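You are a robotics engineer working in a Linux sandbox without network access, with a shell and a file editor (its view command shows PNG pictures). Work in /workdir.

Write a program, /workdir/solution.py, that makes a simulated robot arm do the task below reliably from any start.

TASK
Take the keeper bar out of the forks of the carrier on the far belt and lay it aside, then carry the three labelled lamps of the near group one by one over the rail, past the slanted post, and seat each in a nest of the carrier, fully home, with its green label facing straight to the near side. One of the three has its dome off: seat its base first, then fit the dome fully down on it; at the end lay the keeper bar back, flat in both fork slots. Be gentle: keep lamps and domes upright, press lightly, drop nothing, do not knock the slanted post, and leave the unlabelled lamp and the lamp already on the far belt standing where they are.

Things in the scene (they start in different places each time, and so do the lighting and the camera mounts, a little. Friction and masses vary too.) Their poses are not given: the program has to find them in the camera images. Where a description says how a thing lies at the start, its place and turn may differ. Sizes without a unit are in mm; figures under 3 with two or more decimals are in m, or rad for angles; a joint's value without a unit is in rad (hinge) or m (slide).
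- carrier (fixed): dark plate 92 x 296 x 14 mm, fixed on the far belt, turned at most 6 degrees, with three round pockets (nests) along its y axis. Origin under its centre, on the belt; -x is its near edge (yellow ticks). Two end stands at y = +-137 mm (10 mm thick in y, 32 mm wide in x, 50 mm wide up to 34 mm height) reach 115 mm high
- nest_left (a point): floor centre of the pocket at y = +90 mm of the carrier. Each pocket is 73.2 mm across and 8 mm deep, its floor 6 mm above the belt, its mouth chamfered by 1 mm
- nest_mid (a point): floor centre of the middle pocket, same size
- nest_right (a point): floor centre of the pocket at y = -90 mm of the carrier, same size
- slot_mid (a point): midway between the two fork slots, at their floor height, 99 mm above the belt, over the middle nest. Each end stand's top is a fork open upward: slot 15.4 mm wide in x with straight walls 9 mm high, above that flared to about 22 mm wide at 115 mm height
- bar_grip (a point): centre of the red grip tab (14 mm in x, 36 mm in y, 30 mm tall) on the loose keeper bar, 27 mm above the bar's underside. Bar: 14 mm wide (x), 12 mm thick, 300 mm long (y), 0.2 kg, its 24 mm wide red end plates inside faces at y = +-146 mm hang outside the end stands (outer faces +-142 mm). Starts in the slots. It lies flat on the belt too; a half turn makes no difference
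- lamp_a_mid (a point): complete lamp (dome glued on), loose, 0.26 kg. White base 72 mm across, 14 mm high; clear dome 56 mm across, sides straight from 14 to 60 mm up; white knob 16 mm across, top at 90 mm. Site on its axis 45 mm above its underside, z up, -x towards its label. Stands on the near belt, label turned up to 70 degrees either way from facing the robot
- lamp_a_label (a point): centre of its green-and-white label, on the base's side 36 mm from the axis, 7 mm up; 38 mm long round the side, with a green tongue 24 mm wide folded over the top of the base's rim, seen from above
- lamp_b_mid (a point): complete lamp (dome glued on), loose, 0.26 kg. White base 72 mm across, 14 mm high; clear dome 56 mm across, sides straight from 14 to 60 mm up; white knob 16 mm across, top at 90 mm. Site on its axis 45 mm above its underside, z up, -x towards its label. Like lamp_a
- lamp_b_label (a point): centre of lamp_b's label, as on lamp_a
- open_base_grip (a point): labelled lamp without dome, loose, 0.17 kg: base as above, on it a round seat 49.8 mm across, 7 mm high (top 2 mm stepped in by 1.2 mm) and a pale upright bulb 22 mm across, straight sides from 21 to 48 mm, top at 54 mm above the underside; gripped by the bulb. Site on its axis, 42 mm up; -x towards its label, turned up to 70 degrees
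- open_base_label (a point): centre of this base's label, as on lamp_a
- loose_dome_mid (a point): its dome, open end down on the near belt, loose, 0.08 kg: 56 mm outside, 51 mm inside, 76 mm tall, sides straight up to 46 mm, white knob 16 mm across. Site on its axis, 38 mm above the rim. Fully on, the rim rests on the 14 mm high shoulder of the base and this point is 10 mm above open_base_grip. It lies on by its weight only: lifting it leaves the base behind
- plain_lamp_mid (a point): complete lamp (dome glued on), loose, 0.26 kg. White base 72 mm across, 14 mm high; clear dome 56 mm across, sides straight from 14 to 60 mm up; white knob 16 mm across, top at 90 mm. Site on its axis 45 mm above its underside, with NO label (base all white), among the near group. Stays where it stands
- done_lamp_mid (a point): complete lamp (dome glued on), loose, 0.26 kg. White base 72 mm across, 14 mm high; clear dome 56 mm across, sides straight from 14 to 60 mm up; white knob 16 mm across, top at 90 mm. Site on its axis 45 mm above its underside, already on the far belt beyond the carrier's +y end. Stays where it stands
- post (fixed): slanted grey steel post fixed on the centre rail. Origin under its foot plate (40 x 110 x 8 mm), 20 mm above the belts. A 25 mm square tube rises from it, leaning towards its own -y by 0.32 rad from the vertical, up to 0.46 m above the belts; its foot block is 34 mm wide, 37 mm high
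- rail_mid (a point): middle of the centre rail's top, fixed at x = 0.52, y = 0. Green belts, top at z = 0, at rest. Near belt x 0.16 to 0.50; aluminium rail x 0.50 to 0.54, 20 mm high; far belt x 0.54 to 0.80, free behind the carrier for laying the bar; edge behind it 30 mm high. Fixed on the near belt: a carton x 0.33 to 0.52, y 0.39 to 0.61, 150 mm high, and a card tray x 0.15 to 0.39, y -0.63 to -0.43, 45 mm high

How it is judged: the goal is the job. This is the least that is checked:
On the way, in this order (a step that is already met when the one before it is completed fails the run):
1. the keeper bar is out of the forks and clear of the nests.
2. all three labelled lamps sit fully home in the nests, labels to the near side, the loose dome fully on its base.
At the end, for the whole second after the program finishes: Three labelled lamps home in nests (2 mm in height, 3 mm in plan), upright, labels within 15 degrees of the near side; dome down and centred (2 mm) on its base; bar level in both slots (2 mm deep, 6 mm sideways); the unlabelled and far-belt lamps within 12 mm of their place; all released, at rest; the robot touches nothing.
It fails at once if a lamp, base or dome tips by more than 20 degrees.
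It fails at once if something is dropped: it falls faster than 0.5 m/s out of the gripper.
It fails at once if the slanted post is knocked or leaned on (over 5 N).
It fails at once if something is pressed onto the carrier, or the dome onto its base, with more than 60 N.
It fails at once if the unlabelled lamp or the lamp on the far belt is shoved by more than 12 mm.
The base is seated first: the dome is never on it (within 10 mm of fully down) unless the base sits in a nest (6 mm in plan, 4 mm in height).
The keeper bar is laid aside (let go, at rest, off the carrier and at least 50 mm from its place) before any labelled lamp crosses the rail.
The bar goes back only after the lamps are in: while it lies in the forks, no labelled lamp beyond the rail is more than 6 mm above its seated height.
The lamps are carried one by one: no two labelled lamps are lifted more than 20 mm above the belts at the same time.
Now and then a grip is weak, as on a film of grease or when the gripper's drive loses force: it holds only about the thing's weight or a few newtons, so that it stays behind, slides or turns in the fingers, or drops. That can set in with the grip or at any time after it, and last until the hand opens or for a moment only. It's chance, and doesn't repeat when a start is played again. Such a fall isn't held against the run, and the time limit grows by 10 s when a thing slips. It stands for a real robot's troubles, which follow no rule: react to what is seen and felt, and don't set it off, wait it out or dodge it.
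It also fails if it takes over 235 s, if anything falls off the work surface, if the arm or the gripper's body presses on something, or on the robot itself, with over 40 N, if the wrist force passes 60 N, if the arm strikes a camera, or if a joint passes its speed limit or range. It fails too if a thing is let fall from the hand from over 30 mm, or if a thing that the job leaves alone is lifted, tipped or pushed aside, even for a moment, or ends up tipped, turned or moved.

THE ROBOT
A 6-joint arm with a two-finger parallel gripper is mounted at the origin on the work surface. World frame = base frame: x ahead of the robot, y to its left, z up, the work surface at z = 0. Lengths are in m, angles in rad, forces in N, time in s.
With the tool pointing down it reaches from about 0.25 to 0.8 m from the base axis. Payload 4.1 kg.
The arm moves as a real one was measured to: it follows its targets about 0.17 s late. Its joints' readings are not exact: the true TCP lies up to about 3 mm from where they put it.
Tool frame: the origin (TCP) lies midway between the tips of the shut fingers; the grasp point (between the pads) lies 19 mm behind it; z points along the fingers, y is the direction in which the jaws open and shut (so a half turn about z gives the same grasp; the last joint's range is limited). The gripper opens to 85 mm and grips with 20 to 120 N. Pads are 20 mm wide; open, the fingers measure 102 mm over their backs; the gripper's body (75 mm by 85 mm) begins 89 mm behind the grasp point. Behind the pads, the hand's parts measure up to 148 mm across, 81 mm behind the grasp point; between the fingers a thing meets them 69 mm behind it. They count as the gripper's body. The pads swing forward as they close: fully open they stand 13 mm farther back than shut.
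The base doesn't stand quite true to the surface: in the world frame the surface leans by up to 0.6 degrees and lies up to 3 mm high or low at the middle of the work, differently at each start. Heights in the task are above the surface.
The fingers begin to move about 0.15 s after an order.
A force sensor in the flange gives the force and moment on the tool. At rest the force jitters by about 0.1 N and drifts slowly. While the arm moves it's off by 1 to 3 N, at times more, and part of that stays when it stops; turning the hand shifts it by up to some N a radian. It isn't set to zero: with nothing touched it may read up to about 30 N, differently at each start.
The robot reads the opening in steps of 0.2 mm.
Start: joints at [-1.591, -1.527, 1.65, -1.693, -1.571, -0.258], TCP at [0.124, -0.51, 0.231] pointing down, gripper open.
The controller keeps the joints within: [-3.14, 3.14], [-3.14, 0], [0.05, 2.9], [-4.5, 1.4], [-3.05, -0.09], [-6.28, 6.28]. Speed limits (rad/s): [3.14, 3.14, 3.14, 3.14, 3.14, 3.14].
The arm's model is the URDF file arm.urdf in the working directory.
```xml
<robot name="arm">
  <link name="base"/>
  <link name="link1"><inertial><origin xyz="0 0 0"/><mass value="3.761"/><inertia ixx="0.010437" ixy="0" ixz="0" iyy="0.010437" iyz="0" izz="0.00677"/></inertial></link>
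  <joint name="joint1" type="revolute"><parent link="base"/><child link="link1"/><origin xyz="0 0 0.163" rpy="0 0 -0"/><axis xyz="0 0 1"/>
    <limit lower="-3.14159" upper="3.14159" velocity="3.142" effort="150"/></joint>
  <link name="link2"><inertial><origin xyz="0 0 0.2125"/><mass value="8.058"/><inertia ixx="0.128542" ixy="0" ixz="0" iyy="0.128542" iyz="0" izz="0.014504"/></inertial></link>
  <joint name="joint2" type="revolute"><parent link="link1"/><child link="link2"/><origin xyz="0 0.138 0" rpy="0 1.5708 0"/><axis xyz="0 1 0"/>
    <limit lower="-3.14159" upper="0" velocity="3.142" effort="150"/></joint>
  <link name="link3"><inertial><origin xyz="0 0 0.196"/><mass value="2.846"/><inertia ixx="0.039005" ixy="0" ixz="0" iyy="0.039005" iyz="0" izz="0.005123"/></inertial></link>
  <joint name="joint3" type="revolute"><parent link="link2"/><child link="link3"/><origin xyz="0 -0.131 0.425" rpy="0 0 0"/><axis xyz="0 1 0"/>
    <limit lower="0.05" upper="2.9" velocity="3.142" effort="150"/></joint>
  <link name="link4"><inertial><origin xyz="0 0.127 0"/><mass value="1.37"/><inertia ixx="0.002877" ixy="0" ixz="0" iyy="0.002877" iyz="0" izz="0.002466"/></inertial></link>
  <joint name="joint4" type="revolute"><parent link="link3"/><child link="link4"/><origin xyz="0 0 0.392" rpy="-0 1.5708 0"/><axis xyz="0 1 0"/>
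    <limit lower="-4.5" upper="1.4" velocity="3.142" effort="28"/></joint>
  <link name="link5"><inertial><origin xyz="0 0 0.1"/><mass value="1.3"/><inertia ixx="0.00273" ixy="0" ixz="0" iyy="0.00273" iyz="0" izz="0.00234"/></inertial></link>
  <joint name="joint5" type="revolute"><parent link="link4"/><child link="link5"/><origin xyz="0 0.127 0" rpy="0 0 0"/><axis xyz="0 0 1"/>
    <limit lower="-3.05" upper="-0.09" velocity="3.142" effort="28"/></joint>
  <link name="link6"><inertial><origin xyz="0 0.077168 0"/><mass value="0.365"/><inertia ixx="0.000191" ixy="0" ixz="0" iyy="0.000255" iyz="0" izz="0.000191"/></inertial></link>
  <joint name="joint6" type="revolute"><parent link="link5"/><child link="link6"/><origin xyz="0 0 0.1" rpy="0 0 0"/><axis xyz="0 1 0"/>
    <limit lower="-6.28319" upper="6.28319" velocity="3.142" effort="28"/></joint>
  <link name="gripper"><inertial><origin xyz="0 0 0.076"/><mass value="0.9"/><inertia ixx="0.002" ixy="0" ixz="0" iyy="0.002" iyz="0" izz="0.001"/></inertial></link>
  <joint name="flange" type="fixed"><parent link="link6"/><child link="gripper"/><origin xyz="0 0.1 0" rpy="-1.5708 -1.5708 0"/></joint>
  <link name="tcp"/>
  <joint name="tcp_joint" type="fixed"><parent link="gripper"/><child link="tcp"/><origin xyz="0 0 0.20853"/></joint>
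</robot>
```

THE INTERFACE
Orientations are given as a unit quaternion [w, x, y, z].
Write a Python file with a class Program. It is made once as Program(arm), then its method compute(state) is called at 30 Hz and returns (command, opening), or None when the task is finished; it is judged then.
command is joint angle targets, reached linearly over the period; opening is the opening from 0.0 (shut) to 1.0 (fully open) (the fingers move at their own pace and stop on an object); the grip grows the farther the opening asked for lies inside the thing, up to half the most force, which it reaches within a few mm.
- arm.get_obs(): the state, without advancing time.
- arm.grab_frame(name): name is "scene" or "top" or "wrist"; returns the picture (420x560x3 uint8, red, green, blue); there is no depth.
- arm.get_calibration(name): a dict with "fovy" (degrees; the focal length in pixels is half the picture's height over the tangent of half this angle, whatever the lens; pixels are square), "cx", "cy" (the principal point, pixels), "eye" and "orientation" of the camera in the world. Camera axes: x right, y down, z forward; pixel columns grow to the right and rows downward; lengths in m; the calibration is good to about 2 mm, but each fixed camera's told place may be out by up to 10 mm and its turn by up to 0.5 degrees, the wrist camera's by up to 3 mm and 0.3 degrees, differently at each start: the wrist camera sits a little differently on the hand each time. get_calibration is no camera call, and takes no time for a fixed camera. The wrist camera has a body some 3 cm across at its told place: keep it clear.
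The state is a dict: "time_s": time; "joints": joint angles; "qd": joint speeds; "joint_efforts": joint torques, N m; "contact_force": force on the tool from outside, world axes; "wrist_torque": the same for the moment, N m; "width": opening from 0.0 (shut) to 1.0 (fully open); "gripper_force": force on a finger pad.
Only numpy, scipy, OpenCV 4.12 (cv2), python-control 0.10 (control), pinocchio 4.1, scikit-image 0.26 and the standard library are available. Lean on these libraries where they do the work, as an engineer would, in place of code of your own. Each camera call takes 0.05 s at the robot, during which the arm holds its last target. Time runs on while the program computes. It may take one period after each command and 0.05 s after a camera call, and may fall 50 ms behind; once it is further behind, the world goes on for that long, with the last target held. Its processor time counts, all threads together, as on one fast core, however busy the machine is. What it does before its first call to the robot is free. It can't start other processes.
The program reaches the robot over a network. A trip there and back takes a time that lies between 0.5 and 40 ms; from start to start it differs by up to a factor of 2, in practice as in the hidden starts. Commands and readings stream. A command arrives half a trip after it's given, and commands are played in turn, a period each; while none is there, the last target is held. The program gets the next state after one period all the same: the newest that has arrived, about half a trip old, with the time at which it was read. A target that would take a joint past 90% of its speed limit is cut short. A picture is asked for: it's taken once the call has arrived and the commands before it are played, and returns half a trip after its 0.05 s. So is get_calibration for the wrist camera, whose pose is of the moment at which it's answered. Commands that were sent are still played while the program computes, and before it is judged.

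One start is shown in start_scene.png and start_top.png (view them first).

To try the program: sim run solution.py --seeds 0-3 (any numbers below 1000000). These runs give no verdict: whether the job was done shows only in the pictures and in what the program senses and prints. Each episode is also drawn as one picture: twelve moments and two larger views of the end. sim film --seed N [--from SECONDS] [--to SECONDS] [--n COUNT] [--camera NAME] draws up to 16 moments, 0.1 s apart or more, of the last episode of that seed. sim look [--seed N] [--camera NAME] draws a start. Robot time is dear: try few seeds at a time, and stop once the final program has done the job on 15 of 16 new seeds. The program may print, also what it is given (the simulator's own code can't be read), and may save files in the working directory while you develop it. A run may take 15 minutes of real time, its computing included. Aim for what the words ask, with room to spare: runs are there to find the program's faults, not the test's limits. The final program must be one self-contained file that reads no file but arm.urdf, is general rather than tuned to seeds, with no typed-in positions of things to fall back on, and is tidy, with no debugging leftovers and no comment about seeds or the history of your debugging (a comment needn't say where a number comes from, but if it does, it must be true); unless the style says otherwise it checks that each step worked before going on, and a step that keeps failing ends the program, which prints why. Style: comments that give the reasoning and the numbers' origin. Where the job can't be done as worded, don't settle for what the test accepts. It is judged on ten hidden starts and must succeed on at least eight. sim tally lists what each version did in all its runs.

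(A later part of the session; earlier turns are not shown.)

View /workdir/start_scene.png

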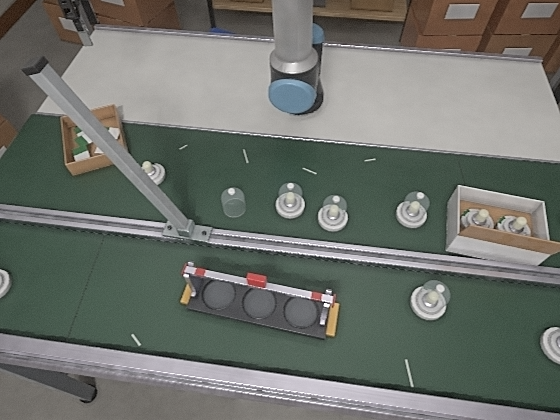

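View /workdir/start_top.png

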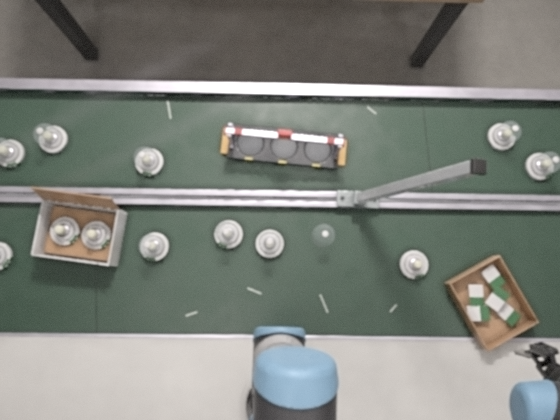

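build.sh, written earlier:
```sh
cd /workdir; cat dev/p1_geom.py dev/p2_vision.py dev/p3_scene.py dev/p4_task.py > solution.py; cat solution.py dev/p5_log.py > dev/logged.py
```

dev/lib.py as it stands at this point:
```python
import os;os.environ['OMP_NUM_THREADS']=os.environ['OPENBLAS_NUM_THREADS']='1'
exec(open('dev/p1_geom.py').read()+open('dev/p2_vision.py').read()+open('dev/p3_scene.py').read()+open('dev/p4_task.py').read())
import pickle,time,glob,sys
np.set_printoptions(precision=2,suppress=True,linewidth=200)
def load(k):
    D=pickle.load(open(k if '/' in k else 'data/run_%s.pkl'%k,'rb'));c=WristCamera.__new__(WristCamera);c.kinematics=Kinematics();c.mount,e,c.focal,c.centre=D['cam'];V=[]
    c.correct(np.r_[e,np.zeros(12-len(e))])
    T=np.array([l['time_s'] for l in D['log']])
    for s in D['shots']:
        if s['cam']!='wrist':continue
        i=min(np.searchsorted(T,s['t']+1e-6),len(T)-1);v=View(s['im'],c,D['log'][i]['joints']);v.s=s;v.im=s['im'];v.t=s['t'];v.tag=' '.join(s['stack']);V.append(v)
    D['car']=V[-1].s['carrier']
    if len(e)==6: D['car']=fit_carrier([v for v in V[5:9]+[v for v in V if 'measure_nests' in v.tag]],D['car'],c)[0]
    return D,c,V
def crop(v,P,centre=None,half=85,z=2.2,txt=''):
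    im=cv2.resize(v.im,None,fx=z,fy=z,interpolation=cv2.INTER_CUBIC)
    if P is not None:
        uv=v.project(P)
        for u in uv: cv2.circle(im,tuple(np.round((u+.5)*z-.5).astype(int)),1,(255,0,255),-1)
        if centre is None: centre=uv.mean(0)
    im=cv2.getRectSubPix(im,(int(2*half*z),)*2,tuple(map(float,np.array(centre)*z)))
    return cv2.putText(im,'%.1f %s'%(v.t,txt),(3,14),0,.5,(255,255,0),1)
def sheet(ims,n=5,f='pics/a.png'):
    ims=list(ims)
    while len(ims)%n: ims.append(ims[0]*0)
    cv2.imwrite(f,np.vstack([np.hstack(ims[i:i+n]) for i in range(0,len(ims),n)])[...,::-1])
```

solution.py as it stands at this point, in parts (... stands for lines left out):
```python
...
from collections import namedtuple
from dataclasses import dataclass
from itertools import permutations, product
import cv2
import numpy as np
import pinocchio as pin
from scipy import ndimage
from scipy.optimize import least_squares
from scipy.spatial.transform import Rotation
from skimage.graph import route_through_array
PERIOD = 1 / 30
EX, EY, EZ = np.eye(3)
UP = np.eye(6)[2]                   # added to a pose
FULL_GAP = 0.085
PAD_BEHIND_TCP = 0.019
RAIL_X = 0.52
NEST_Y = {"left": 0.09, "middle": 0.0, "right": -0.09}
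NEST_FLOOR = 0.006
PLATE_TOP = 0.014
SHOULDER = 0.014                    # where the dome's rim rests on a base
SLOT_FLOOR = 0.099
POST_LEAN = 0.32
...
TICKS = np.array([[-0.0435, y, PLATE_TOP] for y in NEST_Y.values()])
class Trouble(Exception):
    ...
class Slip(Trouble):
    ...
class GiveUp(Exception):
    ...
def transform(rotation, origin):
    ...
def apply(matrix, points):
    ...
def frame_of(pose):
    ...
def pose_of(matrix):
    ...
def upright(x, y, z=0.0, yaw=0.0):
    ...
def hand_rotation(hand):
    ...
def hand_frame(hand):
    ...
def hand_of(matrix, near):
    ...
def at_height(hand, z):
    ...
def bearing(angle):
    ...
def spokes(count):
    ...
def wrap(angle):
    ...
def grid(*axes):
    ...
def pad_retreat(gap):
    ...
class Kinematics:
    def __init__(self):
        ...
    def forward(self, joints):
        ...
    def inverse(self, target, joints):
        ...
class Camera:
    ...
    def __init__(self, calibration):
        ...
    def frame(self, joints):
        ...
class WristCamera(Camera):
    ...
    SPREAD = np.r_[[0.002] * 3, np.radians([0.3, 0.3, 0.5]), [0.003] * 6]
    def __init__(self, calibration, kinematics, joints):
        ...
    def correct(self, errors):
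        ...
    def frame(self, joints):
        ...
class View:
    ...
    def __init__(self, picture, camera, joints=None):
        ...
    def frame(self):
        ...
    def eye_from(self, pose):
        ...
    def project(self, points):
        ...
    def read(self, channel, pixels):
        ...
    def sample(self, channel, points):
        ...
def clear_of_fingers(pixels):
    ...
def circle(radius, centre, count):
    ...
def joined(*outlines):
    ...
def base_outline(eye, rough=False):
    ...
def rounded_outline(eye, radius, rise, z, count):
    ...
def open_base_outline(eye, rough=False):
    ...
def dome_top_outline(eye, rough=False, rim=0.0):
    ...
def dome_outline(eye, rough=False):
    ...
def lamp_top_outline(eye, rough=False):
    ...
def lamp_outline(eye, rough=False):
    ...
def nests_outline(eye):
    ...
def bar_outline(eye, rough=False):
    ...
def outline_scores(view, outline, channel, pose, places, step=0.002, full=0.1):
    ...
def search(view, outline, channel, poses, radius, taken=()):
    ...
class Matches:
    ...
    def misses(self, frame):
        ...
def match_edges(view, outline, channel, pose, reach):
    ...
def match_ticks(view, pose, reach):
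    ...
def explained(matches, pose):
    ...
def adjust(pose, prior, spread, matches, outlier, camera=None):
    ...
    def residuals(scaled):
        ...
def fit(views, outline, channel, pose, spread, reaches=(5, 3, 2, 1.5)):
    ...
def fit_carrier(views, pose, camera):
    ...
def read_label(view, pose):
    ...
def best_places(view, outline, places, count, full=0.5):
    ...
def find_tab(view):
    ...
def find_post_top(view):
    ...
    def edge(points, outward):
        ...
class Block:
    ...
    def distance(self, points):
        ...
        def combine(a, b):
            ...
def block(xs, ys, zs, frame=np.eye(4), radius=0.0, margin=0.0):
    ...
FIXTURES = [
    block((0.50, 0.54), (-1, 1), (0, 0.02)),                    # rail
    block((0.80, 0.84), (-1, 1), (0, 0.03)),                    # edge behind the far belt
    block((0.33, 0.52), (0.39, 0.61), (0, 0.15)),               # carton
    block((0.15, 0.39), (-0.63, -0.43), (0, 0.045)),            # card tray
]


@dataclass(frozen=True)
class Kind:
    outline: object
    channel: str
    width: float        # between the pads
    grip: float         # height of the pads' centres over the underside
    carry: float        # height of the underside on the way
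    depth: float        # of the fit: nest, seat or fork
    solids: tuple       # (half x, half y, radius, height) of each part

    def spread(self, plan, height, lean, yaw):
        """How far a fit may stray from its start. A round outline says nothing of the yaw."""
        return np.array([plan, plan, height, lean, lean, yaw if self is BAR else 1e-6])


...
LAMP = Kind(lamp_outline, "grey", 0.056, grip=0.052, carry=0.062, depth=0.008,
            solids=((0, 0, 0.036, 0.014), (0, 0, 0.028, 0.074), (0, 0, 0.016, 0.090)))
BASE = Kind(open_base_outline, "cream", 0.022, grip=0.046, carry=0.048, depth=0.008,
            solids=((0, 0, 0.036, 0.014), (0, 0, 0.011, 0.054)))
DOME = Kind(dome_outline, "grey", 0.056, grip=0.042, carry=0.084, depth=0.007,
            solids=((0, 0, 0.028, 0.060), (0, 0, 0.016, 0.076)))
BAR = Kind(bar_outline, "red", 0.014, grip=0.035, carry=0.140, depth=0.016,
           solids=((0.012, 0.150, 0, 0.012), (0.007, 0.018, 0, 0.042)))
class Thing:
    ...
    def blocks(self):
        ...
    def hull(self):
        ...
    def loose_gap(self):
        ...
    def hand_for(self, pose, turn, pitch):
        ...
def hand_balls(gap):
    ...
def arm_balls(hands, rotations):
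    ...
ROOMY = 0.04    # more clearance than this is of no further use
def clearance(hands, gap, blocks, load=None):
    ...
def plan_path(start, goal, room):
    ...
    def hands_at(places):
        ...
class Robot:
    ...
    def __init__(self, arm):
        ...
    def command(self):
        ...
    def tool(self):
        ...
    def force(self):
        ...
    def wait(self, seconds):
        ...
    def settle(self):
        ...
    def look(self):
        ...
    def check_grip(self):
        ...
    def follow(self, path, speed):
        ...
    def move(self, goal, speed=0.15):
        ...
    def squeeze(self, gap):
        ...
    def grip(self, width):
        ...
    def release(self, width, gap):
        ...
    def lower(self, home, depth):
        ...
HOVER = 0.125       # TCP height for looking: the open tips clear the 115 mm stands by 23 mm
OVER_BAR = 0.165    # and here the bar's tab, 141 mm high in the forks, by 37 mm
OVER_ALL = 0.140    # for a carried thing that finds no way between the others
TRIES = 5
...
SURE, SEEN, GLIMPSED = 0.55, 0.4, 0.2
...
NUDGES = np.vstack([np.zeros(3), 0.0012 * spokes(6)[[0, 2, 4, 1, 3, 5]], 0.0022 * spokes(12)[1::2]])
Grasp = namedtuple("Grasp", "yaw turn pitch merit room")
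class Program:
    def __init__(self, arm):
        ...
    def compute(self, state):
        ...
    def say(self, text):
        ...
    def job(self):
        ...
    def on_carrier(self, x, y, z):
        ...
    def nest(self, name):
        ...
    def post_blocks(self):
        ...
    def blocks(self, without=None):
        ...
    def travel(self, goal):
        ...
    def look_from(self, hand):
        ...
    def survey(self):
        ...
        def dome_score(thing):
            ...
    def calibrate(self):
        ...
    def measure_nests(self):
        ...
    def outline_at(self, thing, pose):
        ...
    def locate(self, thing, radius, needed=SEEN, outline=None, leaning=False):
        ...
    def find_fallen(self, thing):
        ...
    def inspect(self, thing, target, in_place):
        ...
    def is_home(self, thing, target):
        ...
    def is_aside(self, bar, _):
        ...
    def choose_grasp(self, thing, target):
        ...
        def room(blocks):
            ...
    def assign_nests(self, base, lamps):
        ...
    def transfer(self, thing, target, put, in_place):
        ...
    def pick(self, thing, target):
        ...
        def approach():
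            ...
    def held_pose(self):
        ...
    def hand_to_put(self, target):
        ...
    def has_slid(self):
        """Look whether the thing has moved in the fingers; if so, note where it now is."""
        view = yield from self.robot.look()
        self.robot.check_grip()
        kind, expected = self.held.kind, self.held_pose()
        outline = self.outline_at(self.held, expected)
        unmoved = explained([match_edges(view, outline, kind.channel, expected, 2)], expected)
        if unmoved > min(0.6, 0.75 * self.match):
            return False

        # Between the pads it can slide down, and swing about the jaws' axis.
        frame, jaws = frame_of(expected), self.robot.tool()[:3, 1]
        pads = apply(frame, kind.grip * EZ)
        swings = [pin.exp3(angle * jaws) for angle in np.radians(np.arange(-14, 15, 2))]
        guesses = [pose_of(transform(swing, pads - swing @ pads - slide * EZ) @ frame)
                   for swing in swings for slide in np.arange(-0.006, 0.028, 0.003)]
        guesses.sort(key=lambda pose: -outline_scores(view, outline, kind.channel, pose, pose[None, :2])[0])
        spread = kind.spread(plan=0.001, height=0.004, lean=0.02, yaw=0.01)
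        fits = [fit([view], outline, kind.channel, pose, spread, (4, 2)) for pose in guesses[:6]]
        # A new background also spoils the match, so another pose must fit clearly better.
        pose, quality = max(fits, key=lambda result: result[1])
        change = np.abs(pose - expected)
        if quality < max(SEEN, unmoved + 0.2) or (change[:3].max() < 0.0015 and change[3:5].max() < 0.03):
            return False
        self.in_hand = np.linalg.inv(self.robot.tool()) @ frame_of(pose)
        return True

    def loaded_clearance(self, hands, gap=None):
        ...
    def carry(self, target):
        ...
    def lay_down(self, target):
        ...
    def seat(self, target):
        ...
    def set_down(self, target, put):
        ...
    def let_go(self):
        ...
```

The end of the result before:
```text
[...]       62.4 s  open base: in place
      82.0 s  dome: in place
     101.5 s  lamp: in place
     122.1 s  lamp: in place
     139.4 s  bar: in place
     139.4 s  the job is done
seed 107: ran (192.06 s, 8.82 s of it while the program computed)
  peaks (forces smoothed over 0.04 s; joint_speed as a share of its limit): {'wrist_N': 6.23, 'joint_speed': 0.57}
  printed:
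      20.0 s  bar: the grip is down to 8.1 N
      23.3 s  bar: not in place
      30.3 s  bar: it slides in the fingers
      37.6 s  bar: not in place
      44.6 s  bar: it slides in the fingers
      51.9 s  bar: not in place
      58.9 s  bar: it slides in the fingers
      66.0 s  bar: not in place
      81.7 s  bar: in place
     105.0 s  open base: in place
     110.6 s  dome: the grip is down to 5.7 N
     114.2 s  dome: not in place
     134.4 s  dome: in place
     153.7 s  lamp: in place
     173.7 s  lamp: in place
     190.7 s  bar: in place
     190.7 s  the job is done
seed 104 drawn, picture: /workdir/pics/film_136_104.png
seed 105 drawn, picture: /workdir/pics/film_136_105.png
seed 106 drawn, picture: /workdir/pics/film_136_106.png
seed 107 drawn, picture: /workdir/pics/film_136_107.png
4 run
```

```bash
cd /workdir && sim film --seed 107 --from 26 --to 31 --n 12 --camera wrist; sim run dev/logged.py --seeds 103,107 > out_l.txt 2>&1; grep -E "seed|slid|key|place|grip|lower" out_l.txt | cut -c1-160; cat dev/t18.py
```

```text
picture: /workdir/pics/part_2_107.png
seed 103: ran (139.64 s, 3.81 s of it while the program computed)
          gripped [-0.05  0.18 -0.02] 0.86 37.8
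          slid False [0. 0. 0.] 0.86
          slid False [0. 0. 0.] 0.86
          lower True -0.1 [-0.  0.]
      30.6 s  bar: in place
          gripped [0.13 0.32 0.04] 0.58 28.8
          slid False [0. 0. 0.] 0.53
          slid False [0. 0. 0.] 0.58
          slid False [0. 0. 0.] 0.58
          lower False 8.26 [-0.32  0.  ]
          slid True [0.21 0.19 7.32] 0.26
      53.5 s  open base: in place
      59.1 s  dome: the grip is down to 1.6 N
      62.6 s  dome: not in place
          gripped [-0.07 -0.02  0.16] 0.84 34.0
          slid False [0. 0. 0.] 0.85
          slid False [0. 0. 0.] 0.67
          slid False [0. 0. 0.] 0.82
          lower True -0.21 [0. 0.]
      82.5 s  dome: in place
          gripped [ 0.01 -0.01  0.03] 0.81 36.4
          slid False [0. 0. 0.] 0.82
          slid False [0. 0. 0.] 0.81
          slid False [0. 0. 0.] 0.6
          lower True -0.61 [0. 0.]
     101.5 s  lamp: in place
          gripped [ 0.02  0.12 -0.05] 0.72 36.3
          slid False [0. 0. 0.] 0.71
          slid False [0. 0. 0.] 0.65
          slid False [0. 0. 0.] 0.67
          lower True -0.62 [0. 0.]
     120.5 s  lamp: in place
          gripped [-0.14 -0.26 -0.05] 0.86 37.7
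          slid False [0. 0. 0.] 0.83
          slid False [0. 0. 0.] 0.83
          slid False [0. 0. 0.] 0.83
          lower True 0.0 [0. 0.]
     138.2 s  bar: in place
    key 0.30642
seed 107: ran (158.87 s, 5.87 s of it while the program computed)
      19.9 s  bar: the grip is down to 4.6 N
      23.2 s  bar: not in place
      28.9 s  bar: the grip is down to 6.8 N
      32.2 s  bar: not in place
          gripped [-0.29  0.16 -0.02] 0.85 38.5
          slid False [0. 0. 0.] 0.85
          slid False [0. 0. 0.] 0.68
          lower True -0.47 [0. 0.]
      47.9 s  bar: in place
          gripped [0.27 0.28 0.09] 0.64 23.0
          slid True [-0.68 -0.35  9.21] 0.28
      59.9 s  open base: it slides in the fingers
          lower True -1.55 [0. 0.]
      64.1 s  open base: not in place
          gripped [ 0.1   0.16 -0.  ] 0.69 29.8
          slid False [0. 0. 0.] 0.61
          slid False [0. 0. 0.] 0.61
          slid False [0. 0. 0.] 0.58
          lower True -0.39 [0. 0.]
      82.0 s  open base: in place
          gripped [ 0.01 -0.15  0.13] 0.82 43.7
          slid False [0. 0. 0.] 0.79
          slid False [0. 0. 0.] 0.78
          slid False [0. 0. 0.] 0.6
          lower True -0.29 [0. 0.]
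     100.8 s  dome: in place
          gripped [0.2  0.06 0.02] 0.76 36.8
          slid False [0. 0. 0.] 0.74
          slid False [0. 0. 0.] 0.74
          slid False [0. 0. 0.] 0.73
          lower True -0.36 [0. 0.]
     120.4 s  lamp: in place
          gripped [0.16 0.04 0.04] 0.75 36.5
          slid False [0. 0. 0.] 0.7
          slid False [0. 0. 0.] 0.72
          slid False [0. 0. 0.] 0.54
          lower True 0.01 [0. 0.]
     140.2 s  lamp: in place
          gripped [-0.05 -0.34  0.01] 0.85 38.3
          slid False [0. 0. 0.] 0.82
          slid False [0. 0. 0.] 0.82
          slid False [0. 0. 0.] 0.82
          lower True 0.01 [-0.  0.]
     157.4 s  bar: in place
    key 0.29936
seed 103 drawn, picture: /workdir/pics/film_138_103.png
seed 107 drawn, picture: /workdir/pics/film_138_107.png
exec(open('dev/lib.py').read())
KD={'lamp':LAMP,'far lamp':LAMP,'open base':BASE,'dome':DOME,'bar':BAR};R={}
class RB:
    def look(s):yield;return s.v
    def check_grip(s):pass
    def tool(s):return s.v.camera.kinematics.forward(s.v.joints)
for fn in sorted(glob.glob('data/run*')):
    D,c,V=load(fn)
    for i,v in enumerate(V[:-3]):
        if not v.tag.endswith('pick look') or not V[i+1].s['held']:continue
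        c.correct(v.s['err']);p=Program.__new__(Program);p.things=[Thing(n,KD[n],q.copy()) for n,q in v.s['things']];p.robot=r=RB();r.v=v
        t=min(p.things,key=lambda t:np.linalg.norm(t.pose[:2]-v.s['tool'][:2,3])+(t.name!=V[i+1].s['held']));k=t.kind
        q,p.match=fit([v],p.outline_at(t,t.pose),k.channel,t.pose,k.spread(.0005,.0002,.003,.003),(3,2,1.5));p.held=t;p.in_hand=h=np.linalg.inv(r.tool())@frame_of(q)
        R.setdefault(t.name,[]).append(np.r_[(q-t.pose)[:3]@r.tool()[:3,:3]*1e3,p.match])
        for w in V[i+1:i+4]:
            if not w.s['held']:break
            r.v=w;g=p.has_slid();next(g)
            try:next(g)
            except StopIteration as e:
                if e.value:print(fn[-9:-4],round(w.t,1),t.name,(p.in_hand-h)[:3,3]*1e3);break
for n,r in R.items():print(n,len(r),np.mean(r,0),np.std(r,0),np.abs(r).max(0))
```

View /workdir/pics/part_2_107.png

```bash
cd /workdir && cat > dev/t24.py <<'E'
exec(open('dev/lib.py').read())
KD={'lamp':LAMP,'open base':BASE,'dome':DOME,'bar':BAR};I=[]
for key,name,t1 in(('0.29936','bar',48),('0.30642','open base',60),('0.29936','open base',64)):
    D,c,V=load(key)
    for v in V:
        if v.s['held']==name and v.t<t1:
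            c.correct(v.s['err']);p=pose_of(c.kinematics.forward(v.joints)@v.s['in_hand']);k=KD[name]
            m=match_edges(v,k.outline,k.channel,p,2);P=apply(frame_of(p),k.outline(v.eye_from(p))[0])
            I.append(crop(v,P,txt='%.2f %d'%(explained([m],p),m.sought),**(dict(half=200,z=1.25,centre=(280,200)) if name=='bar' else dict(half=100,z=2.5))))
sheet(I,4)
D,c,V=load('0.30642')
for l in D['log'][::6]:
    if 40<l['time_s']<52:print(round(l['time_s'],1),l['stack'][-2:],round(l['gripper_force'],1),round(l['width']*85,1),np.array(l['contact_force']),round(l['tool'][2,3]*1e3,1))
E
python3 dev/t24.py
```

View /workdir/pics/a.png

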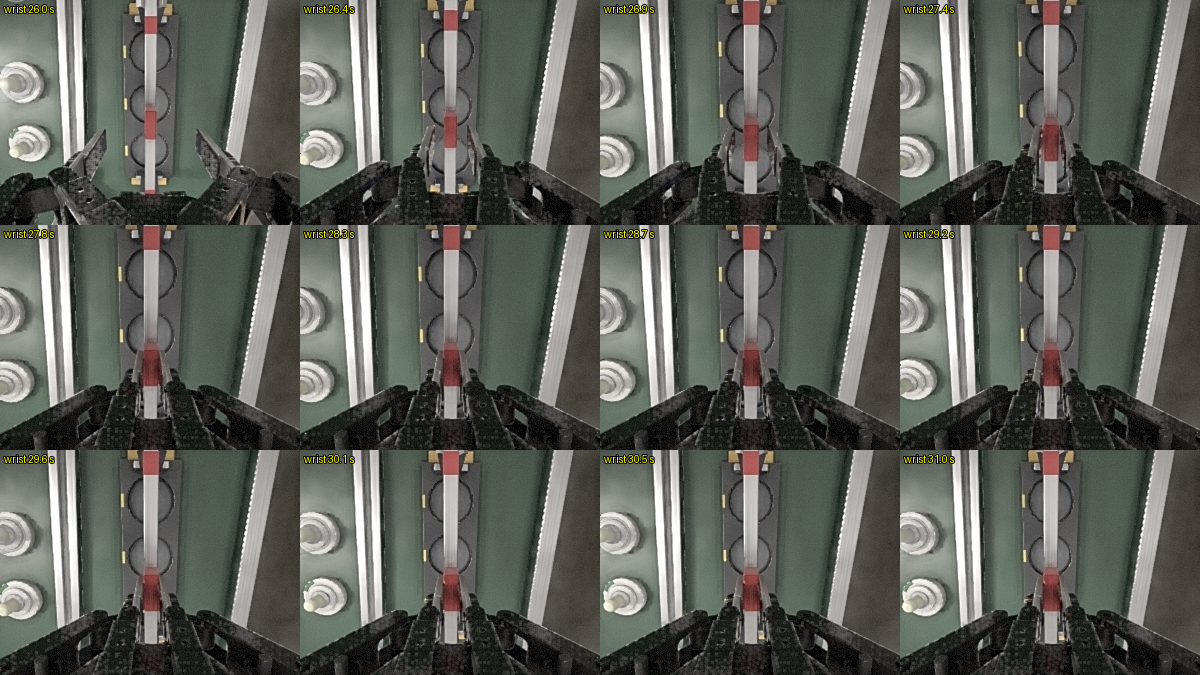

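```text
40.1 ['settle', 'wait'] 0.0 40.1 [-1.02 -2.52  9.74] 24.6
40.3 ['settle', 'wait'] 0.0 40.1 [-0.98 -2.3   9.63] 23.1
40.5 ['grip', 'wait'] 0.0 40.1 [-1.08 -2.41  9.77] 23.0
40.7 ['pick', 'grip'] 0.0 26.0 [-1.13 -2.43 10.09] 23.0
40.9 ['grip', 'squeeze'] 0.0 22.8 [-1.12 -2.32  9.76] 23.0
41.1 ['grip', 'wait'] 11.2 20.9 [-1.39 -2.11 10.66] 23.1
41.3 ['grip', 'wait'] 28.8 19.7 [-1.54 -2.38 11.4 ] 23.2
41.5 ['settle', 'wait'] 28.8 19.7 [-1.39 -2.37 11.  ] 23.2
41.8 ['move', 'follow'] 28.8 19.7 [-1.55 -2.08 10.79] 23.2
42.0 ['move', 'follow'] 28.6 19.7 [-1.33 -2.11  7.8 ] 24.5
42.2 ['settle', 'wait'] 28.6 19.7 [-1.35 -2.73  7.89] 30.0
42.4 ['settle', 'wait'] 28.6 19.7 [-1.09 -2.58  7.71] 31.0
42.7 ['move', 'follow'] 28.6 19.7 [-0.85 -2.45  7.71] 31.1
42.9 ['move', 'follow'] 28.6 19.7 [-0.48 -2.84  6.88] 32.9
43.1 ['move', 'follow'] 28.6 19.7 [-1.09 -2.1   7.38] 48.6
43.3 ['settle', 'wait'] 28.6 19.7 [-0.98 -2.71  7.98] 67.9
43.5 ['settle', 'wait'] 28.6 19.7 [-0.91 -2.38  7.81] 73.6
43.7 ['settle', 'wait'] 28.6 19.7 [-0.85 -2.07  7.69] 74.2
43.9 ['carry', 'follow'] 28.6 19.7 [-0.91 -2.45  7.88] 74.2
44.1 ['carry', 'follow'] 28.6 19.7 [-1.44 -2.42  7.75] 74.2
44.3 ['carry', 'follow'] 28.6 19.7 [-0.47 -2.96  8.18] 74.3
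44.5 ['carry', 'follow'] 28.6 19.7 [-1.14 -2.51  9.14] 74.3
44.7 ['carry', 'follow'] 28.6 19.7 [-0.38 -2.31  7.67] 74.4
44.9 ['carry', 'follow'] 28.6 19.7 [ 1.48 -1.64  8.16] 74.5
45.1 ['carry', 'follow'] 28.6 19.7 [ 0.98 -0.42  8.61] 74.4
45.3 ['carry', 'follow'] 28.6 19.7 [ 2.27 -0.95  8.24] 74.4
45.5 ['carry', 'follow'] 28.6 19.7 [ 2.06 -0.69  8.12] 74.3
45.7 ['settle', 'wait'] 28.6 19.7 [ 2.21 -0.07  7.98] 74.3
45.9 ['settle', 'wait'] 28.6 19.7 [ 1.56 -0.36  8.08] 74.3
46.1 ['settle', 'wait'] 28.6 19.7 [ 1.59 -0.17  8.15] 74.3
46.4 ['settle', 'wait'] 28.6 19.7 [ 1.28 -0.62  8.2 ] 74.3
46.6 ['settle', 'wait'] 28.6 19.7 [ 1.63 -0.15  8.35] 74.3
46.8 ['_lw', 'lower'] 28.6 19.7 [ 2.08 -0.3   8.16] 74.0
47.0 ['_lw', 'lower'] 28.6 19.7 [ 1.67 -0.23  8.3 ] 71.0
47.2 ['_lw', 'lower'] 14.4 20.4 [ 1.13 -0.23  7.57] 67.2
47.4 ['_lw', 'lower'] 24.6 19.5 [ 2.03 -0.04  8.44] 63.1
47.6 ['_lw', 'lower'] 24.6 19.5 [ 1.53 -0.39  8.2 ] 59.1
47.8 ['_lw', 'lower'] 24.6 19.5 [ 2.29 -0.35  8.17] 55.1
48.0 ['_lw', 'lower'] 24.6 19.5 [ 2.65 -0.5   8.33] 51.1
48.2 ['_lw', 'lower'] 24.6 19.5 [1.76 0.05 8.27] 47.1
48.4 ['_lw', 'lower'] 24.6 19.5 [ 2.2  -0.19  8.54] 43.1
48.6 ['_lw', 'lower'] 24.6 19.5 [ 1.93 -0.4   7.77] 39.6
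48.8 ['_lw', 'lower'] 24.6 19.5 [ 2.04 -0.39  8.75] 38.0
49.0 ['_lw', 'lower'] 25.4 19.5 [-0.62 -0.   17.98] 37.7
49.2 ['_lw', 'lower'] 25.4 19.5 [-0.49  0.1  19.04] 37.8
49.4 ['_lw', 'lower'] 25.4 19.5 [ 1.04 -0.15 18.03] 37.8
49.6 ['settle', 'wait'] 25.2 19.5 [ 2.26 -0.52 15.16] 37.8
49.8 ['settle', 'wait'] 24.9 19.5 [ 2.73 -0.64 12.3 ] 37.9
50.1 ['release', 'squeeze'] 24.9 19.5 [ 2.31 -0.84 12.22] 37.9
50.4 ['release', 'wait'] 15.4 20.4 [ 2.36 -0.78 12.45] 37.7
50.5 ['release', 'wait'] 0.0 25.5 [ 1.66 -0.27  9.76] 37.5
50.8 ['move', 'follow'] 0.0 40.1 [ 1.96 -0.34  9.91] 37.3
51.0 ['move', 'follow'] 0.0 40.1 [2.13 0.19 8.45] 39.4
51.1 ['move', 'follow'] 0.0 40.1 [ 2.2  -0.43  8.86] 58.7
51.4 ['move', 'follow'] 0.0 40.1 [ 1.86  0.45 10.88] 91.2
51.5 ['let_go', 'wait'] 0.0 40.1 [ 2.72 -0.49 10.  ] 117.4
51.8 ['let_go', 'wait'] 0.0 53.4 [ 1.99 -0.22  9.67] 124.3
52.0 ['settle', 'wait'] 0.0 83.2 [ 2.03 -0.24  9.1 ] 124.9
```

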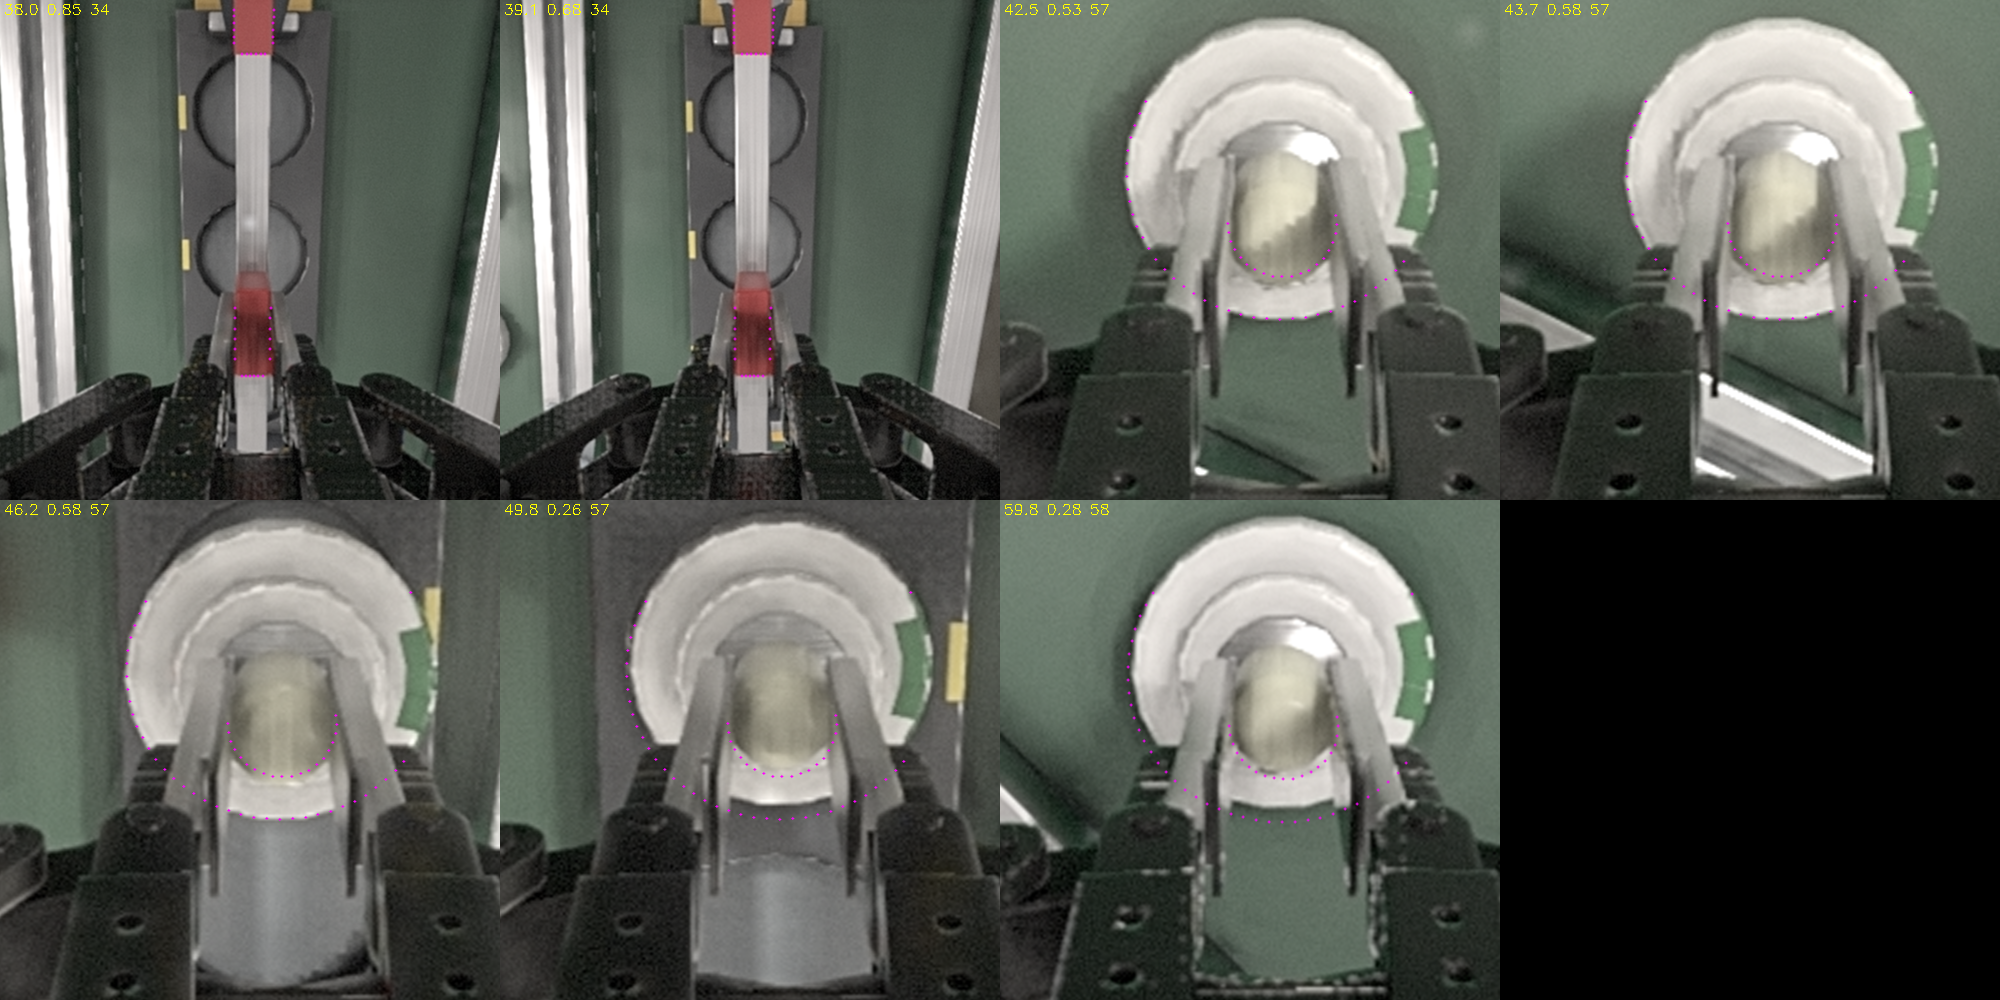

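```bash
cd /workdir && cat > dev/t25.py <<'E'
exec(open('dev/lib.py').read())
from multiprocessing import Pool
def one(fn):
    D,c,V=load(fn);O=[];k=BAR;rng=np.random.default_rng(0)
    for new in(0,1):
        if new:
            for v in V:v.channels['red']=np.maximum(v.channels['red']-np.maximum(v.channels['yellow'],0),0)
        for i,v in enumerate(V[:-3]):
            if not v.tag.endswith('pick look') or V[i+1].s['held']!='bar':continue
            c.correct(v.s['err']);pose=dict(v.s['things'])['bar'];T=lambda v:c.kinematics.forward(v.joints)
            q,m=fit([v],k.outline,k.channel,pose,k.spread(.0005,.0002,.003,.003),(3,2,1.5));h=np.linalg.inv(T(v))@frame_of(q)
            for j,w in enumerate(V[i+1:i+4]):
                if not w.s['held']:break
                e=pose_of(T(w)@h);u=explained([match_edges(w,k.outline,k.channel,e,2)],e)
                fr,jaws=frame_of(e),T(w)[:3,1];pads=apply(fr,k.grip*EZ)
                G=[pose_of(transform(s,pads-s@pads-d*EZ)@fr) for s in[pin.exp3(a*jaws) for a in np.radians(np.arange(-14,15,2))] for d in np.arange(-.006,.028,.003)]
                G.sort(key=lambda p:-outline_scores(w,k.outline,k.channel,p,p[None,:2])[0])
                p,b=max([fit([w],k.outline,k.channel,p,k.spread(.001,.004,.02,.01),(4,2)) for p in G[:6]],key=lambda r:r[1])
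                O.append([new,float(fn[-9:-4]),w.t,j,m,u,b,(p-e)[2]*1e3,np.abs(p-e)[:3].max()*1e3,np.abs(p-e)[3:5].max(),match_edges(w,k.outline,k.channel,p,2).sought,*(q-pose)[:2]*1e3])
    return O
with Pool(4) as p:O=np.array(sum(p.map(one,sorted(glob.glob('data/run*'))),[]))
A,B=O[O[:,0]==0],O[O[:,0]==1];print(len(A),np.abs(A[:,-2:]-B[:,-2:]).max(0));s=(A[:,5]<.8)|(B[:,5]<.8)
print(np.c_[A[s][:,1:11],B[s][:,4:11]]);print(np.sort(B[~s][:,8])[-20:],np.sort(B[~s][:,10])[:20])
E
python3 dev/t25.py
```

```text
125 [0.25 0.1 ]
[[28064.      20.79     0.   ...     1.32     0.03    34.  ]
 [28064.      21.89     1.   ...     2.98     0.05    34.  ]
 [28064.     128.89     0.   ...    13.17     0.06    34.  ]
 ...
 [33930.     130.46     0.   ...     4.43     0.04    36.  ]
 [33930.     132.4      1.   ...     4.66     0.05    36.  ]
 [33930.     133.87     2.   ...     3.82     0.03    36.  ]]
[ 3.2   3.41  3.77  8.17  8.4   8.88  9.21  9.57 10.01 10.1  10.98 11.09 12.44 13.35 13.77 14.05 14.18 18.48 19.72 23.86] [24. 32. 32. 32. 34. 34. 34. 34. 34. 34. 34. 34. 34. 34. 34. 34. 34. 34. 34. 34.]
```

```bash
cd /workdir && sed -i 's/^A,B=/np.set_printoptions(threshold=99999);np.save("data\/t25.npy",O);A,B=/; s/s=(A\[:,5\]<.8)|(B\[:,5\]<.8)/s=(A[:,6]-A[:,5]>.09)|(B[:,6]-B[:,5]>.09)/' dev/t25.py && python3 dev/t25.py
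```

```text
125 [0.25 0.1 ]
[[28064.      21.89     1.       0.76     0.71     0.82    -0.84     0.84     0.02    34.       0.79     0.68     0.82     2.98     2.98     0.05    34.  ]
 [28064.     130.79     1.       0.79     0.76     0.5      5.34     5.34     0.08    36.       0.76     0.74     0.85     3.3      3.3      0.06    34.  ]
 [28064.     132.22     2.       0.79     0.71     0.86     3.32     3.32     0.05    34.       0.76     0.71     0.85     2.91     2.91     0.05    34.  ]
 [28733.     117.03     0.       0.75     0.78     0.88    -3.16     3.16     0.06    32.       0.75     0.81     0.79     2.45     2.45     0.04    34.  ]
 [28733.     119.02     1.       0.75     0.75     0.78    -1.67     1.67     0.03    32.       0.75     0.75     0.85     3.03     3.03     0.05    34.  ]
 [28733.     120.46     2.       0.75     0.72     0.79     3.34     3.34     0.05    34.       0.75     0.69     0.85     3.32     3.32     0.05    34.  ]
 [29266.      34.2      0.       0.69     0.72     0.89     4.37     4.37     0.04    36.       0.72     0.69     0.86     4.35     4.35     0.04    36.  ]
 [29266.      35.33     1.       0.69     0.39     0.89     3.42     3.42     0.02    36.       0.72     0.44     0.89     3.33     3.33     0.02    36.  ]
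 [29266.      47.81     0.       0.64     0.67     0.83     4.27     4.27     0.04    36.       0.67     0.69     0.89     4.11     4.11     0.03    36.  ]
 [29266.      48.94     1.       0.64     0.42     0.86     4.55     4.55     0.04    36.       0.67     0.39     0.83     4.21     4.21     0.04    36.  ]
 [29266.      60.88     0.       0.64     0.61     0.89     2.56     2.56     0.01    36.       0.64     0.61     0.86     3.91     3.91     0.03    36.  ]
 [29266.      62.02     1.       0.64     0.31     0.89     4.64     4.64     0.05    36.       0.64     0.31     0.89     4.69     4.69     0.05    36.  ]
 [29266.     160.23     0.       0.67     0.67     0.86     2.44     2.44     0.01    36.       0.69     0.69     0.89     3.81     3.81     0.03    36.  ]
 [29266.     162.2      1.       0.67     0.64     0.86     3.34     3.34     0.02    36.       0.69     0.61     0.89     3.26     3.26     0.02    36.  ]
 [29266.     163.63     2.       0.67     0.67     0.86     5.09     5.09     0.05    36.       0.69     0.64     0.86     4.53     4.53     0.04    36.  ]
 [29936.      39.11     1.       0.85     0.68     0.85    -2.91     2.91     0.06    34.       0.91     0.68     0.88    -2.83     2.83     0.06    34.  ]
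 [30071.     129.18     2.       0.82     0.71     0.85     3.03     3.03     0.05    34.       0.79     0.71     0.67     0.74     2.06     0.07    36.  ]
 [30201.      21.89     1.       0.83     0.69     0.97     2.51     2.51     0.04    36.       0.94     0.67     0.97     2.38     2.38     0.04    36.  ]
 [30201.     143.57     2.       0.94     0.06     0.6    -25.16    25.16     0.1     42.       0.94     0.08     0.76   -34.74    34.74     0.09    42.  ]
 [30310.      29.94     1.       0.83     0.67     0.86    -0.54     0.54     0.01    36.       0.83     0.67     0.89    -0.72     0.72     0.01    36.  ]
 [30310.     160.97     2.       0.89     0.03     0.88   -37.77    37.77     0.01    42.       0.89     0.03     0.86   -35.85    35.85     0.03    42.  ]
 [30327.      30.52     1.       0.84     0.78     0.88     1.99     1.99     0.03    32.       0.88     0.75     0.84     1.83     1.83     0.03    32.  ]
 [30335.      32.21     1.       0.92     0.67     0.92     2.36     2.36     0.04    36.       0.97     0.58     0.92     2.2      2.2      0.04    36.  ]
 [30335.      46.24     1.       0.83     0.69     0.92     0.56     0.56     0.01    36.       0.83     0.67     0.89    -1.19     1.19     0.02    36.  ]
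 [30335.     143.11     1.       0.83     0.81     0.89     0.88     0.88     0.02    36.       0.89     0.78     0.89     2.92     2.92     0.05    36.  ]
 [30524.     116.53     0.       0.82     0.79     0.82     0.73     0.73     0.01    34.       0.79     0.76     0.88     0.87     0.87     0.01    34.  ]
 [31368.     130.44     2.       0.86     0.78     0.92     3.72     3.72     0.06    36.       0.86     0.83     0.92     3.68     3.68     0.05    36.  ]
 [31495.      21.02     0.       0.71     0.71     0.85     1.73     1.73     0.      34.       0.68     0.65     0.88     3.42     3.42     0.03    34.  ]
 [31495.      22.12     1.       0.71     0.68     0.86     4.24     4.24     0.05    34.       0.68     0.65     0.85     3.07     3.07     0.03    34.  ]
 [31495.     135.57     0.       0.65     0.68     0.88     2.95     2.95     0.02    34.       0.65     0.65     0.88     2.79     2.79     0.02    34.  ]
 [31495.     137.51     1.       0.65     0.62     0.94     4.88     4.88     0.05    34.       0.65     0.56     0.75     3.85     3.85     0.08    36.  ]
 [31495.     138.94     2.       0.65     0.62     0.91     5.05     5.05     0.05    34.       0.65     0.56     0.88     3.05     3.05     0.02    34.  ]
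 [32814.     129.18     2.       0.81     0.67     0.83     3.       3.       0.05    36.       0.86     0.69     0.75     2.98     2.98     0.05    36.  ]
 [33788.     137.02     2.       0.82     0.74     0.85     2.99     2.99     0.05    34.       0.88     0.82     0.76     1.11     1.11     0.02    34.  ]
 [33930.      20.79     0.       0.67     0.67     0.89     3.41     3.41     0.03    36.       0.67     0.72     0.89     3.26     3.26     0.03    36.  ]
 [33930.      21.9      1.       0.67     0.69     0.89     2.64     2.64     0.02    36.       0.67     0.69     0.86     3.85     3.85     0.04    36.  ]
 [33930.     118.56     0.       0.92     0.75     0.89     2.06     2.06     0.03    36.       0.86     0.78     0.94     2.69     2.69     0.04    36.  ]
 [33930.     130.46     0.       0.64     0.67     0.86     3.68     3.68     0.03    36.       0.61     0.67     0.86     4.43     4.43     0.04    36.  ]
 [33930.     132.4      1.       0.64     0.61     0.86     4.19     4.19     0.04    36.       0.61     0.61     0.89     4.66     4.66     0.05    36.  ]
 [33930.     133.87     2.       0.64     0.67     0.92     4.38     4.38     0.04    36.       0.61     0.67     0.92     3.82     3.82     0.03    36.  ]]
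[10.01 10.1  10.76 10.98 11.09 12.44 13.17 13.35 13.6  13.77 14.05 14.18 14.2  15.17 15.39 17.38 17.64 18.48 19.72 23.86] [24. 32. 32. 32. 32. 32. 32. 32. 32. 34. 34. 34. 34. 34. 34. 34. 34. 34. 34. 34.]
```

```bash
cd /workdir && cat > dev/t25.py <<'E'
exec(open('dev/lib.py').read())
from multiprocessing import Pool
def one(fn):
    D,c,V=load(fn);O=[];k=BAR
    for i,v in enumerate(V[:-3]):
        if not v.tag.endswith('pick look') or V[i+1].s['held']!='bar':continue
        c.correct(v.s['err']);pose=dict(v.s['things'])['bar'];T=lambda v:c.kinematics.forward(v.joints)
        q,m=fit([v],k.outline,k.channel,pose,k.spread(.0005,.0002,.003,.003),(3,2,1.5));h=np.linalg.inv(T(v))@frame_of(q)
        for j,w in enumerate(V[i+1:i+4]):
            if not w.s['held']:break
            e=pose_of(T(w)@h);u=explained([match_edges(w,k.outline,k.channel,e,2)],e)
            p,b=fit([w],k.outline,k.channel,e,k.spread(1e-6,1e-6,1e-6,.01),(3,2))
            p2,b2=fit([w],k.outline,k.channel,e,k.spread(.0005,.0002,.003,.003),(3,2,1.5))
            low=[fit([w],k.outline,k.channel,e+.008*UP,s,(3,2))[1] for s in(k.spread(1e-6,1e-6,1e-6,1e-6),k.spread(1e-6,1e-6,1e-6,.01),k.spread(.0005,.0002,.003,.003))]
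            O.append([float(fn[-9:-4]),w.t,j,m,u,b,(p-e)[5]*1e3,b2,*(p2-e)*1e3,*low])
    return O
with Pool(4) as p:O=np.array(sum(p.map(one,sorted(glob.glob('data/run*'))),[]))
np.set_printoptions(threshold=99999);print(O[O[:,4]<O[:,3]-.12]);print('8 mm slide would read',O[:,-3:].mean(0),O[:,-3:].max(0),(O[:,-3:]>np.minimum(.6,.75*O[:,3:4])).mean(0))
E
python3 dev/t25.py
```

```text
[[29266.      35.33     1.       0.69     0.39     0.67     5.77     0.69    -0.39     0.07    -0.02    -0.55     0.13     2.08     0.12     0.24     0.47]
 [29266.      48.94     1.       0.64     0.42     0.67     4.33     0.67    -0.34     0.02    -0.01    -0.39     0.06     1.43     0.21     0.21     0.47]
 [29266.      62.02     1.       0.64     0.31     0.64     6.77     0.72    -0.44     0.09    -0.01    -0.41     0.15     2.58     0.09     0.26     0.5 ]
 [29936.      39.11     1.       0.85     0.68     0.85     4.78     0.85    -0.12    -0.05    -0.02    -0.42     0.68     3.41     0.24     0.24     0.29]
 [30201.      21.89     1.       0.83     0.69     0.83     2.46     0.86    -0.07    -0.04    -0.02    -0.45     0.32     1.58     0.26     0.35     0.35]
 [30201.     143.57     2.       0.94     0.06     0.14     5.95     0.25    -0.63    -0.06     0.       0.06    -0.81     0.27     0.03     0.09     0.18]
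 [30310.      29.94     1.       0.83     0.67     0.89     4.33     0.89    -0.18     0.02    -0.      -0.32     0.38     2.47     0.32     0.32     0.53]
 [30310.     160.97     2.       0.89     0.03     0.11    -9.89     0.14    -0.95     0.04    -0.      -0.      -1.11    -1.11     0.       0.06     0.15]
 [30335.      32.21     1.       0.92     0.67     0.92     5.54     0.86     0.05     0.01    -0.      -0.13     1.12     4.83     0.32     0.26     0.29]
 [30335.      46.24     1.       0.83     0.69     0.83     3.94     0.81    -0.05    -0.05     0.      -0.1      0.48     2.35     0.29     0.29     0.32]
 [30524.     118.47     1.       0.82     0.68     0.62    -0.79     0.68     0.12     0.02     0.07    -0.75     0.54    -1.66     0.25     0.28     0.25]
 [31083.     120.64     2.       0.84     0.72     0.69    -1.43     0.69    -0.07     0.03     0.12    -1.35     0.09    -1.       0.17     0.27     0.33]
 [32814.     129.18     2.       0.81     0.67     0.64    -1.13     0.64    -0.16     0.03     0.04    -0.3     -0.19    -0.05     0.18     0.32     0.24]
 [33930.     118.56     0.       0.92     0.75     0.78     0.26     0.86     0.04    -0.       0.08    -0.81     0.07     0.1      0.26     0.26     0.53]]
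8 mm slide would read [0.27 0.28 0.38] [0.47 0.44 0.65] [0.   0.   0.07]
```

```bash
cd /workdir && python3 - <<'E'
exec(open('dev/ed.py').read())
s=open('dev/p4_task.py').read()
s=rep(s,'''        unmoved = explained([match_edges(view, outline, kind.channel, expected, 2)], expected)
''','''        # On leaving the forks the bar squares itself to the pads, by up to 7 mrad (measured).
        only_yaw = kind.spread(plan=FIXED, height=FIXED, lean=FIXED, yaw=0.01)
        _, unmoved = fit([view], outline, kind.channel, expected, only_yaw, (3, 2))
''')
s=rep(s,'TRIES = 5\n','TRIES = 7           # a failed one takes 10 to 20 s, and about 100 s are to spare\n')
open('dev/p4_task.py','w').write(s)
s=open('dev/p3_scene.py').read()
s=rep(s,'yaw if self is BAR else 1e-6','yaw if self is BAR else FIXED')
s=rep(s,'''

@dataclass(frozen=True)
class Kind''','''
FIXED = 1e-6        # the spread of a value that a fit must leave as it is


@dataclass(frozen=True)
class Kind''')
open('dev/p3_scene.py','w').write(s)
E
sh dev/build.sh; awk 'length>110' solution.py; python3 dev/t18.py; grep -n -B3 -A3 "^FIXED" solution.py; md5sum solution.py; sim run solution.py --seeds 108-111 2>&1 | tee out_final_c.txt
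```

```text
29936 59.8 open base [-0.68 -0.35  9.21]
30187 68.9 open base [ 1.87 -0.5   3.77]
30201 143.6 bar [-1.96  0.36 25.16]
30310 161.0 bar [-0.91 -0.01 37.77]
30358 102.2 lamp [1.85 0.   7.4 ]
30358 117.3 lamp [ 0.05 -0.11  4.55]
30378 45.2 open base [ 2.49  0.88 35.08]
31368 78.5 lamp [-2.17 -0.06  8.34]
33788 61.1 lamp [-0.03 -0.19  4.42]
bar 52 [-0.1  -0.12 -0.04  0.83] [0.15 0.27 0.06 0.08] [0.35 0.84 0.16 0.97]
lamp 49 [0.05 0.   0.08 0.73] [0.13 0.08 0.08 0.07] [0.32 0.21 0.3  0.87]
open base 29 [0.2  0.12 0.03 0.59] [0.16 0.25 0.04 0.06] [0.52 0.56 0.09 0.7 ]
dome 26 [-0.06 -0.01  0.17  0.81] [0.14 0.14 0.07 0.07] [0.51 0.31 0.31 0.91]
534-    block((0.15, 0.39), (-0.63, -0.43), (0, 0.045)),            # card tray
535-]
536-
537:FIXED = 1e-6        # the spread of a value that a fit must leave as it is
538-
539-
540-@dataclass(frozen=True)
3c7227961a9531160f20dfff51380165  solution.py
seed 108: ran (139.1 s, 3.49 s of it while the program computed)
  peaks (forces smoothed over 0.04 s; joint_speed as a share of its limit): {'wrist_N': 6.51, 'joint_speed': 0.57}
  printed:
      30.5 s  bar: in place
      53.5 s  open base: in place
      72.1 s  dome: in place
      91.3 s  lamp: in place
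      96.7 s  lamp: the grip is down to 13.9 N
     100.2 s  lamp: not in place
     120.4 s  lamp: in place
     137.8 s  bar: in place
     137.8 s  the job is done
seed 109: ran (141.22 s, 3.69 s of it while the program computed)
  peaks (forces smoothed over 0.04 s; joint_speed as a share of its limit): {'wrist_N': 7.57, 'joint_speed': 0.57}
  printed:
      30.4 s  bar: in place
      55.0 s  lamp: in place
      75.9 s  open base: in place
      93.9 s  dome: in place
      99.0 s  lamp: the grip is down to 6.6 N
     102.5 s  lamp: not in place
     122.7 s  lamp: in place
     139.9 s  bar: in place
     139.9 s  the job is done
seed 110: ran (157.17 s, 5.86 s of it while the program computed)
  peaks (forces smoothed over 0.04 s; joint_speed as a share of its limit): {'wrist_N': 7.24, 'joint_speed': 0.57}
  printed:
      20.1 s  bar: the grip is down to 6.7 N
      23.4 s  bar: not in place
      39.5 s  bar: in place
      63.7 s  lamp: in place
      81.6 s  lamp: in place
      87.8 s  open base: the grip is down to 8.5 N
      91.3 s  open base: not in place
      97.1 s  open base: the grip is down to 15.1 N
     101.2 s  open base: not in place
     120.1 s  open base: in place
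     138.5 s  dome: in place
     155.8 s  bar: in place
     155.8 s  the job is done
seed 111: ran (128.84 s, 1.79 s of it while the program computed)
  peaks (forces smoothed over 0.04 s; joint_speed as a share of its limit): {'wrist_N': 5.31, 'joint_speed': 0.57}
  printed:
      30.6 s  bar: in place
      53.7 s  open base: in place
      72.5 s  dome: in place
      90.7 s  lamp: in place
     110.5 s  lamp: in place
     127.5 s  bar: in place
     127.5 s  the job is done
seed 108 drawn, picture: /workdir/pics/film_142_108.png
seed 109 drawn, picture: /workdir/pics/film_142_109.png
seed 110 drawn, picture: /workdir/pics/film_142_110.png
seed 111 drawn, picture: /workdir/pics/film_142_111.png
4 run
```

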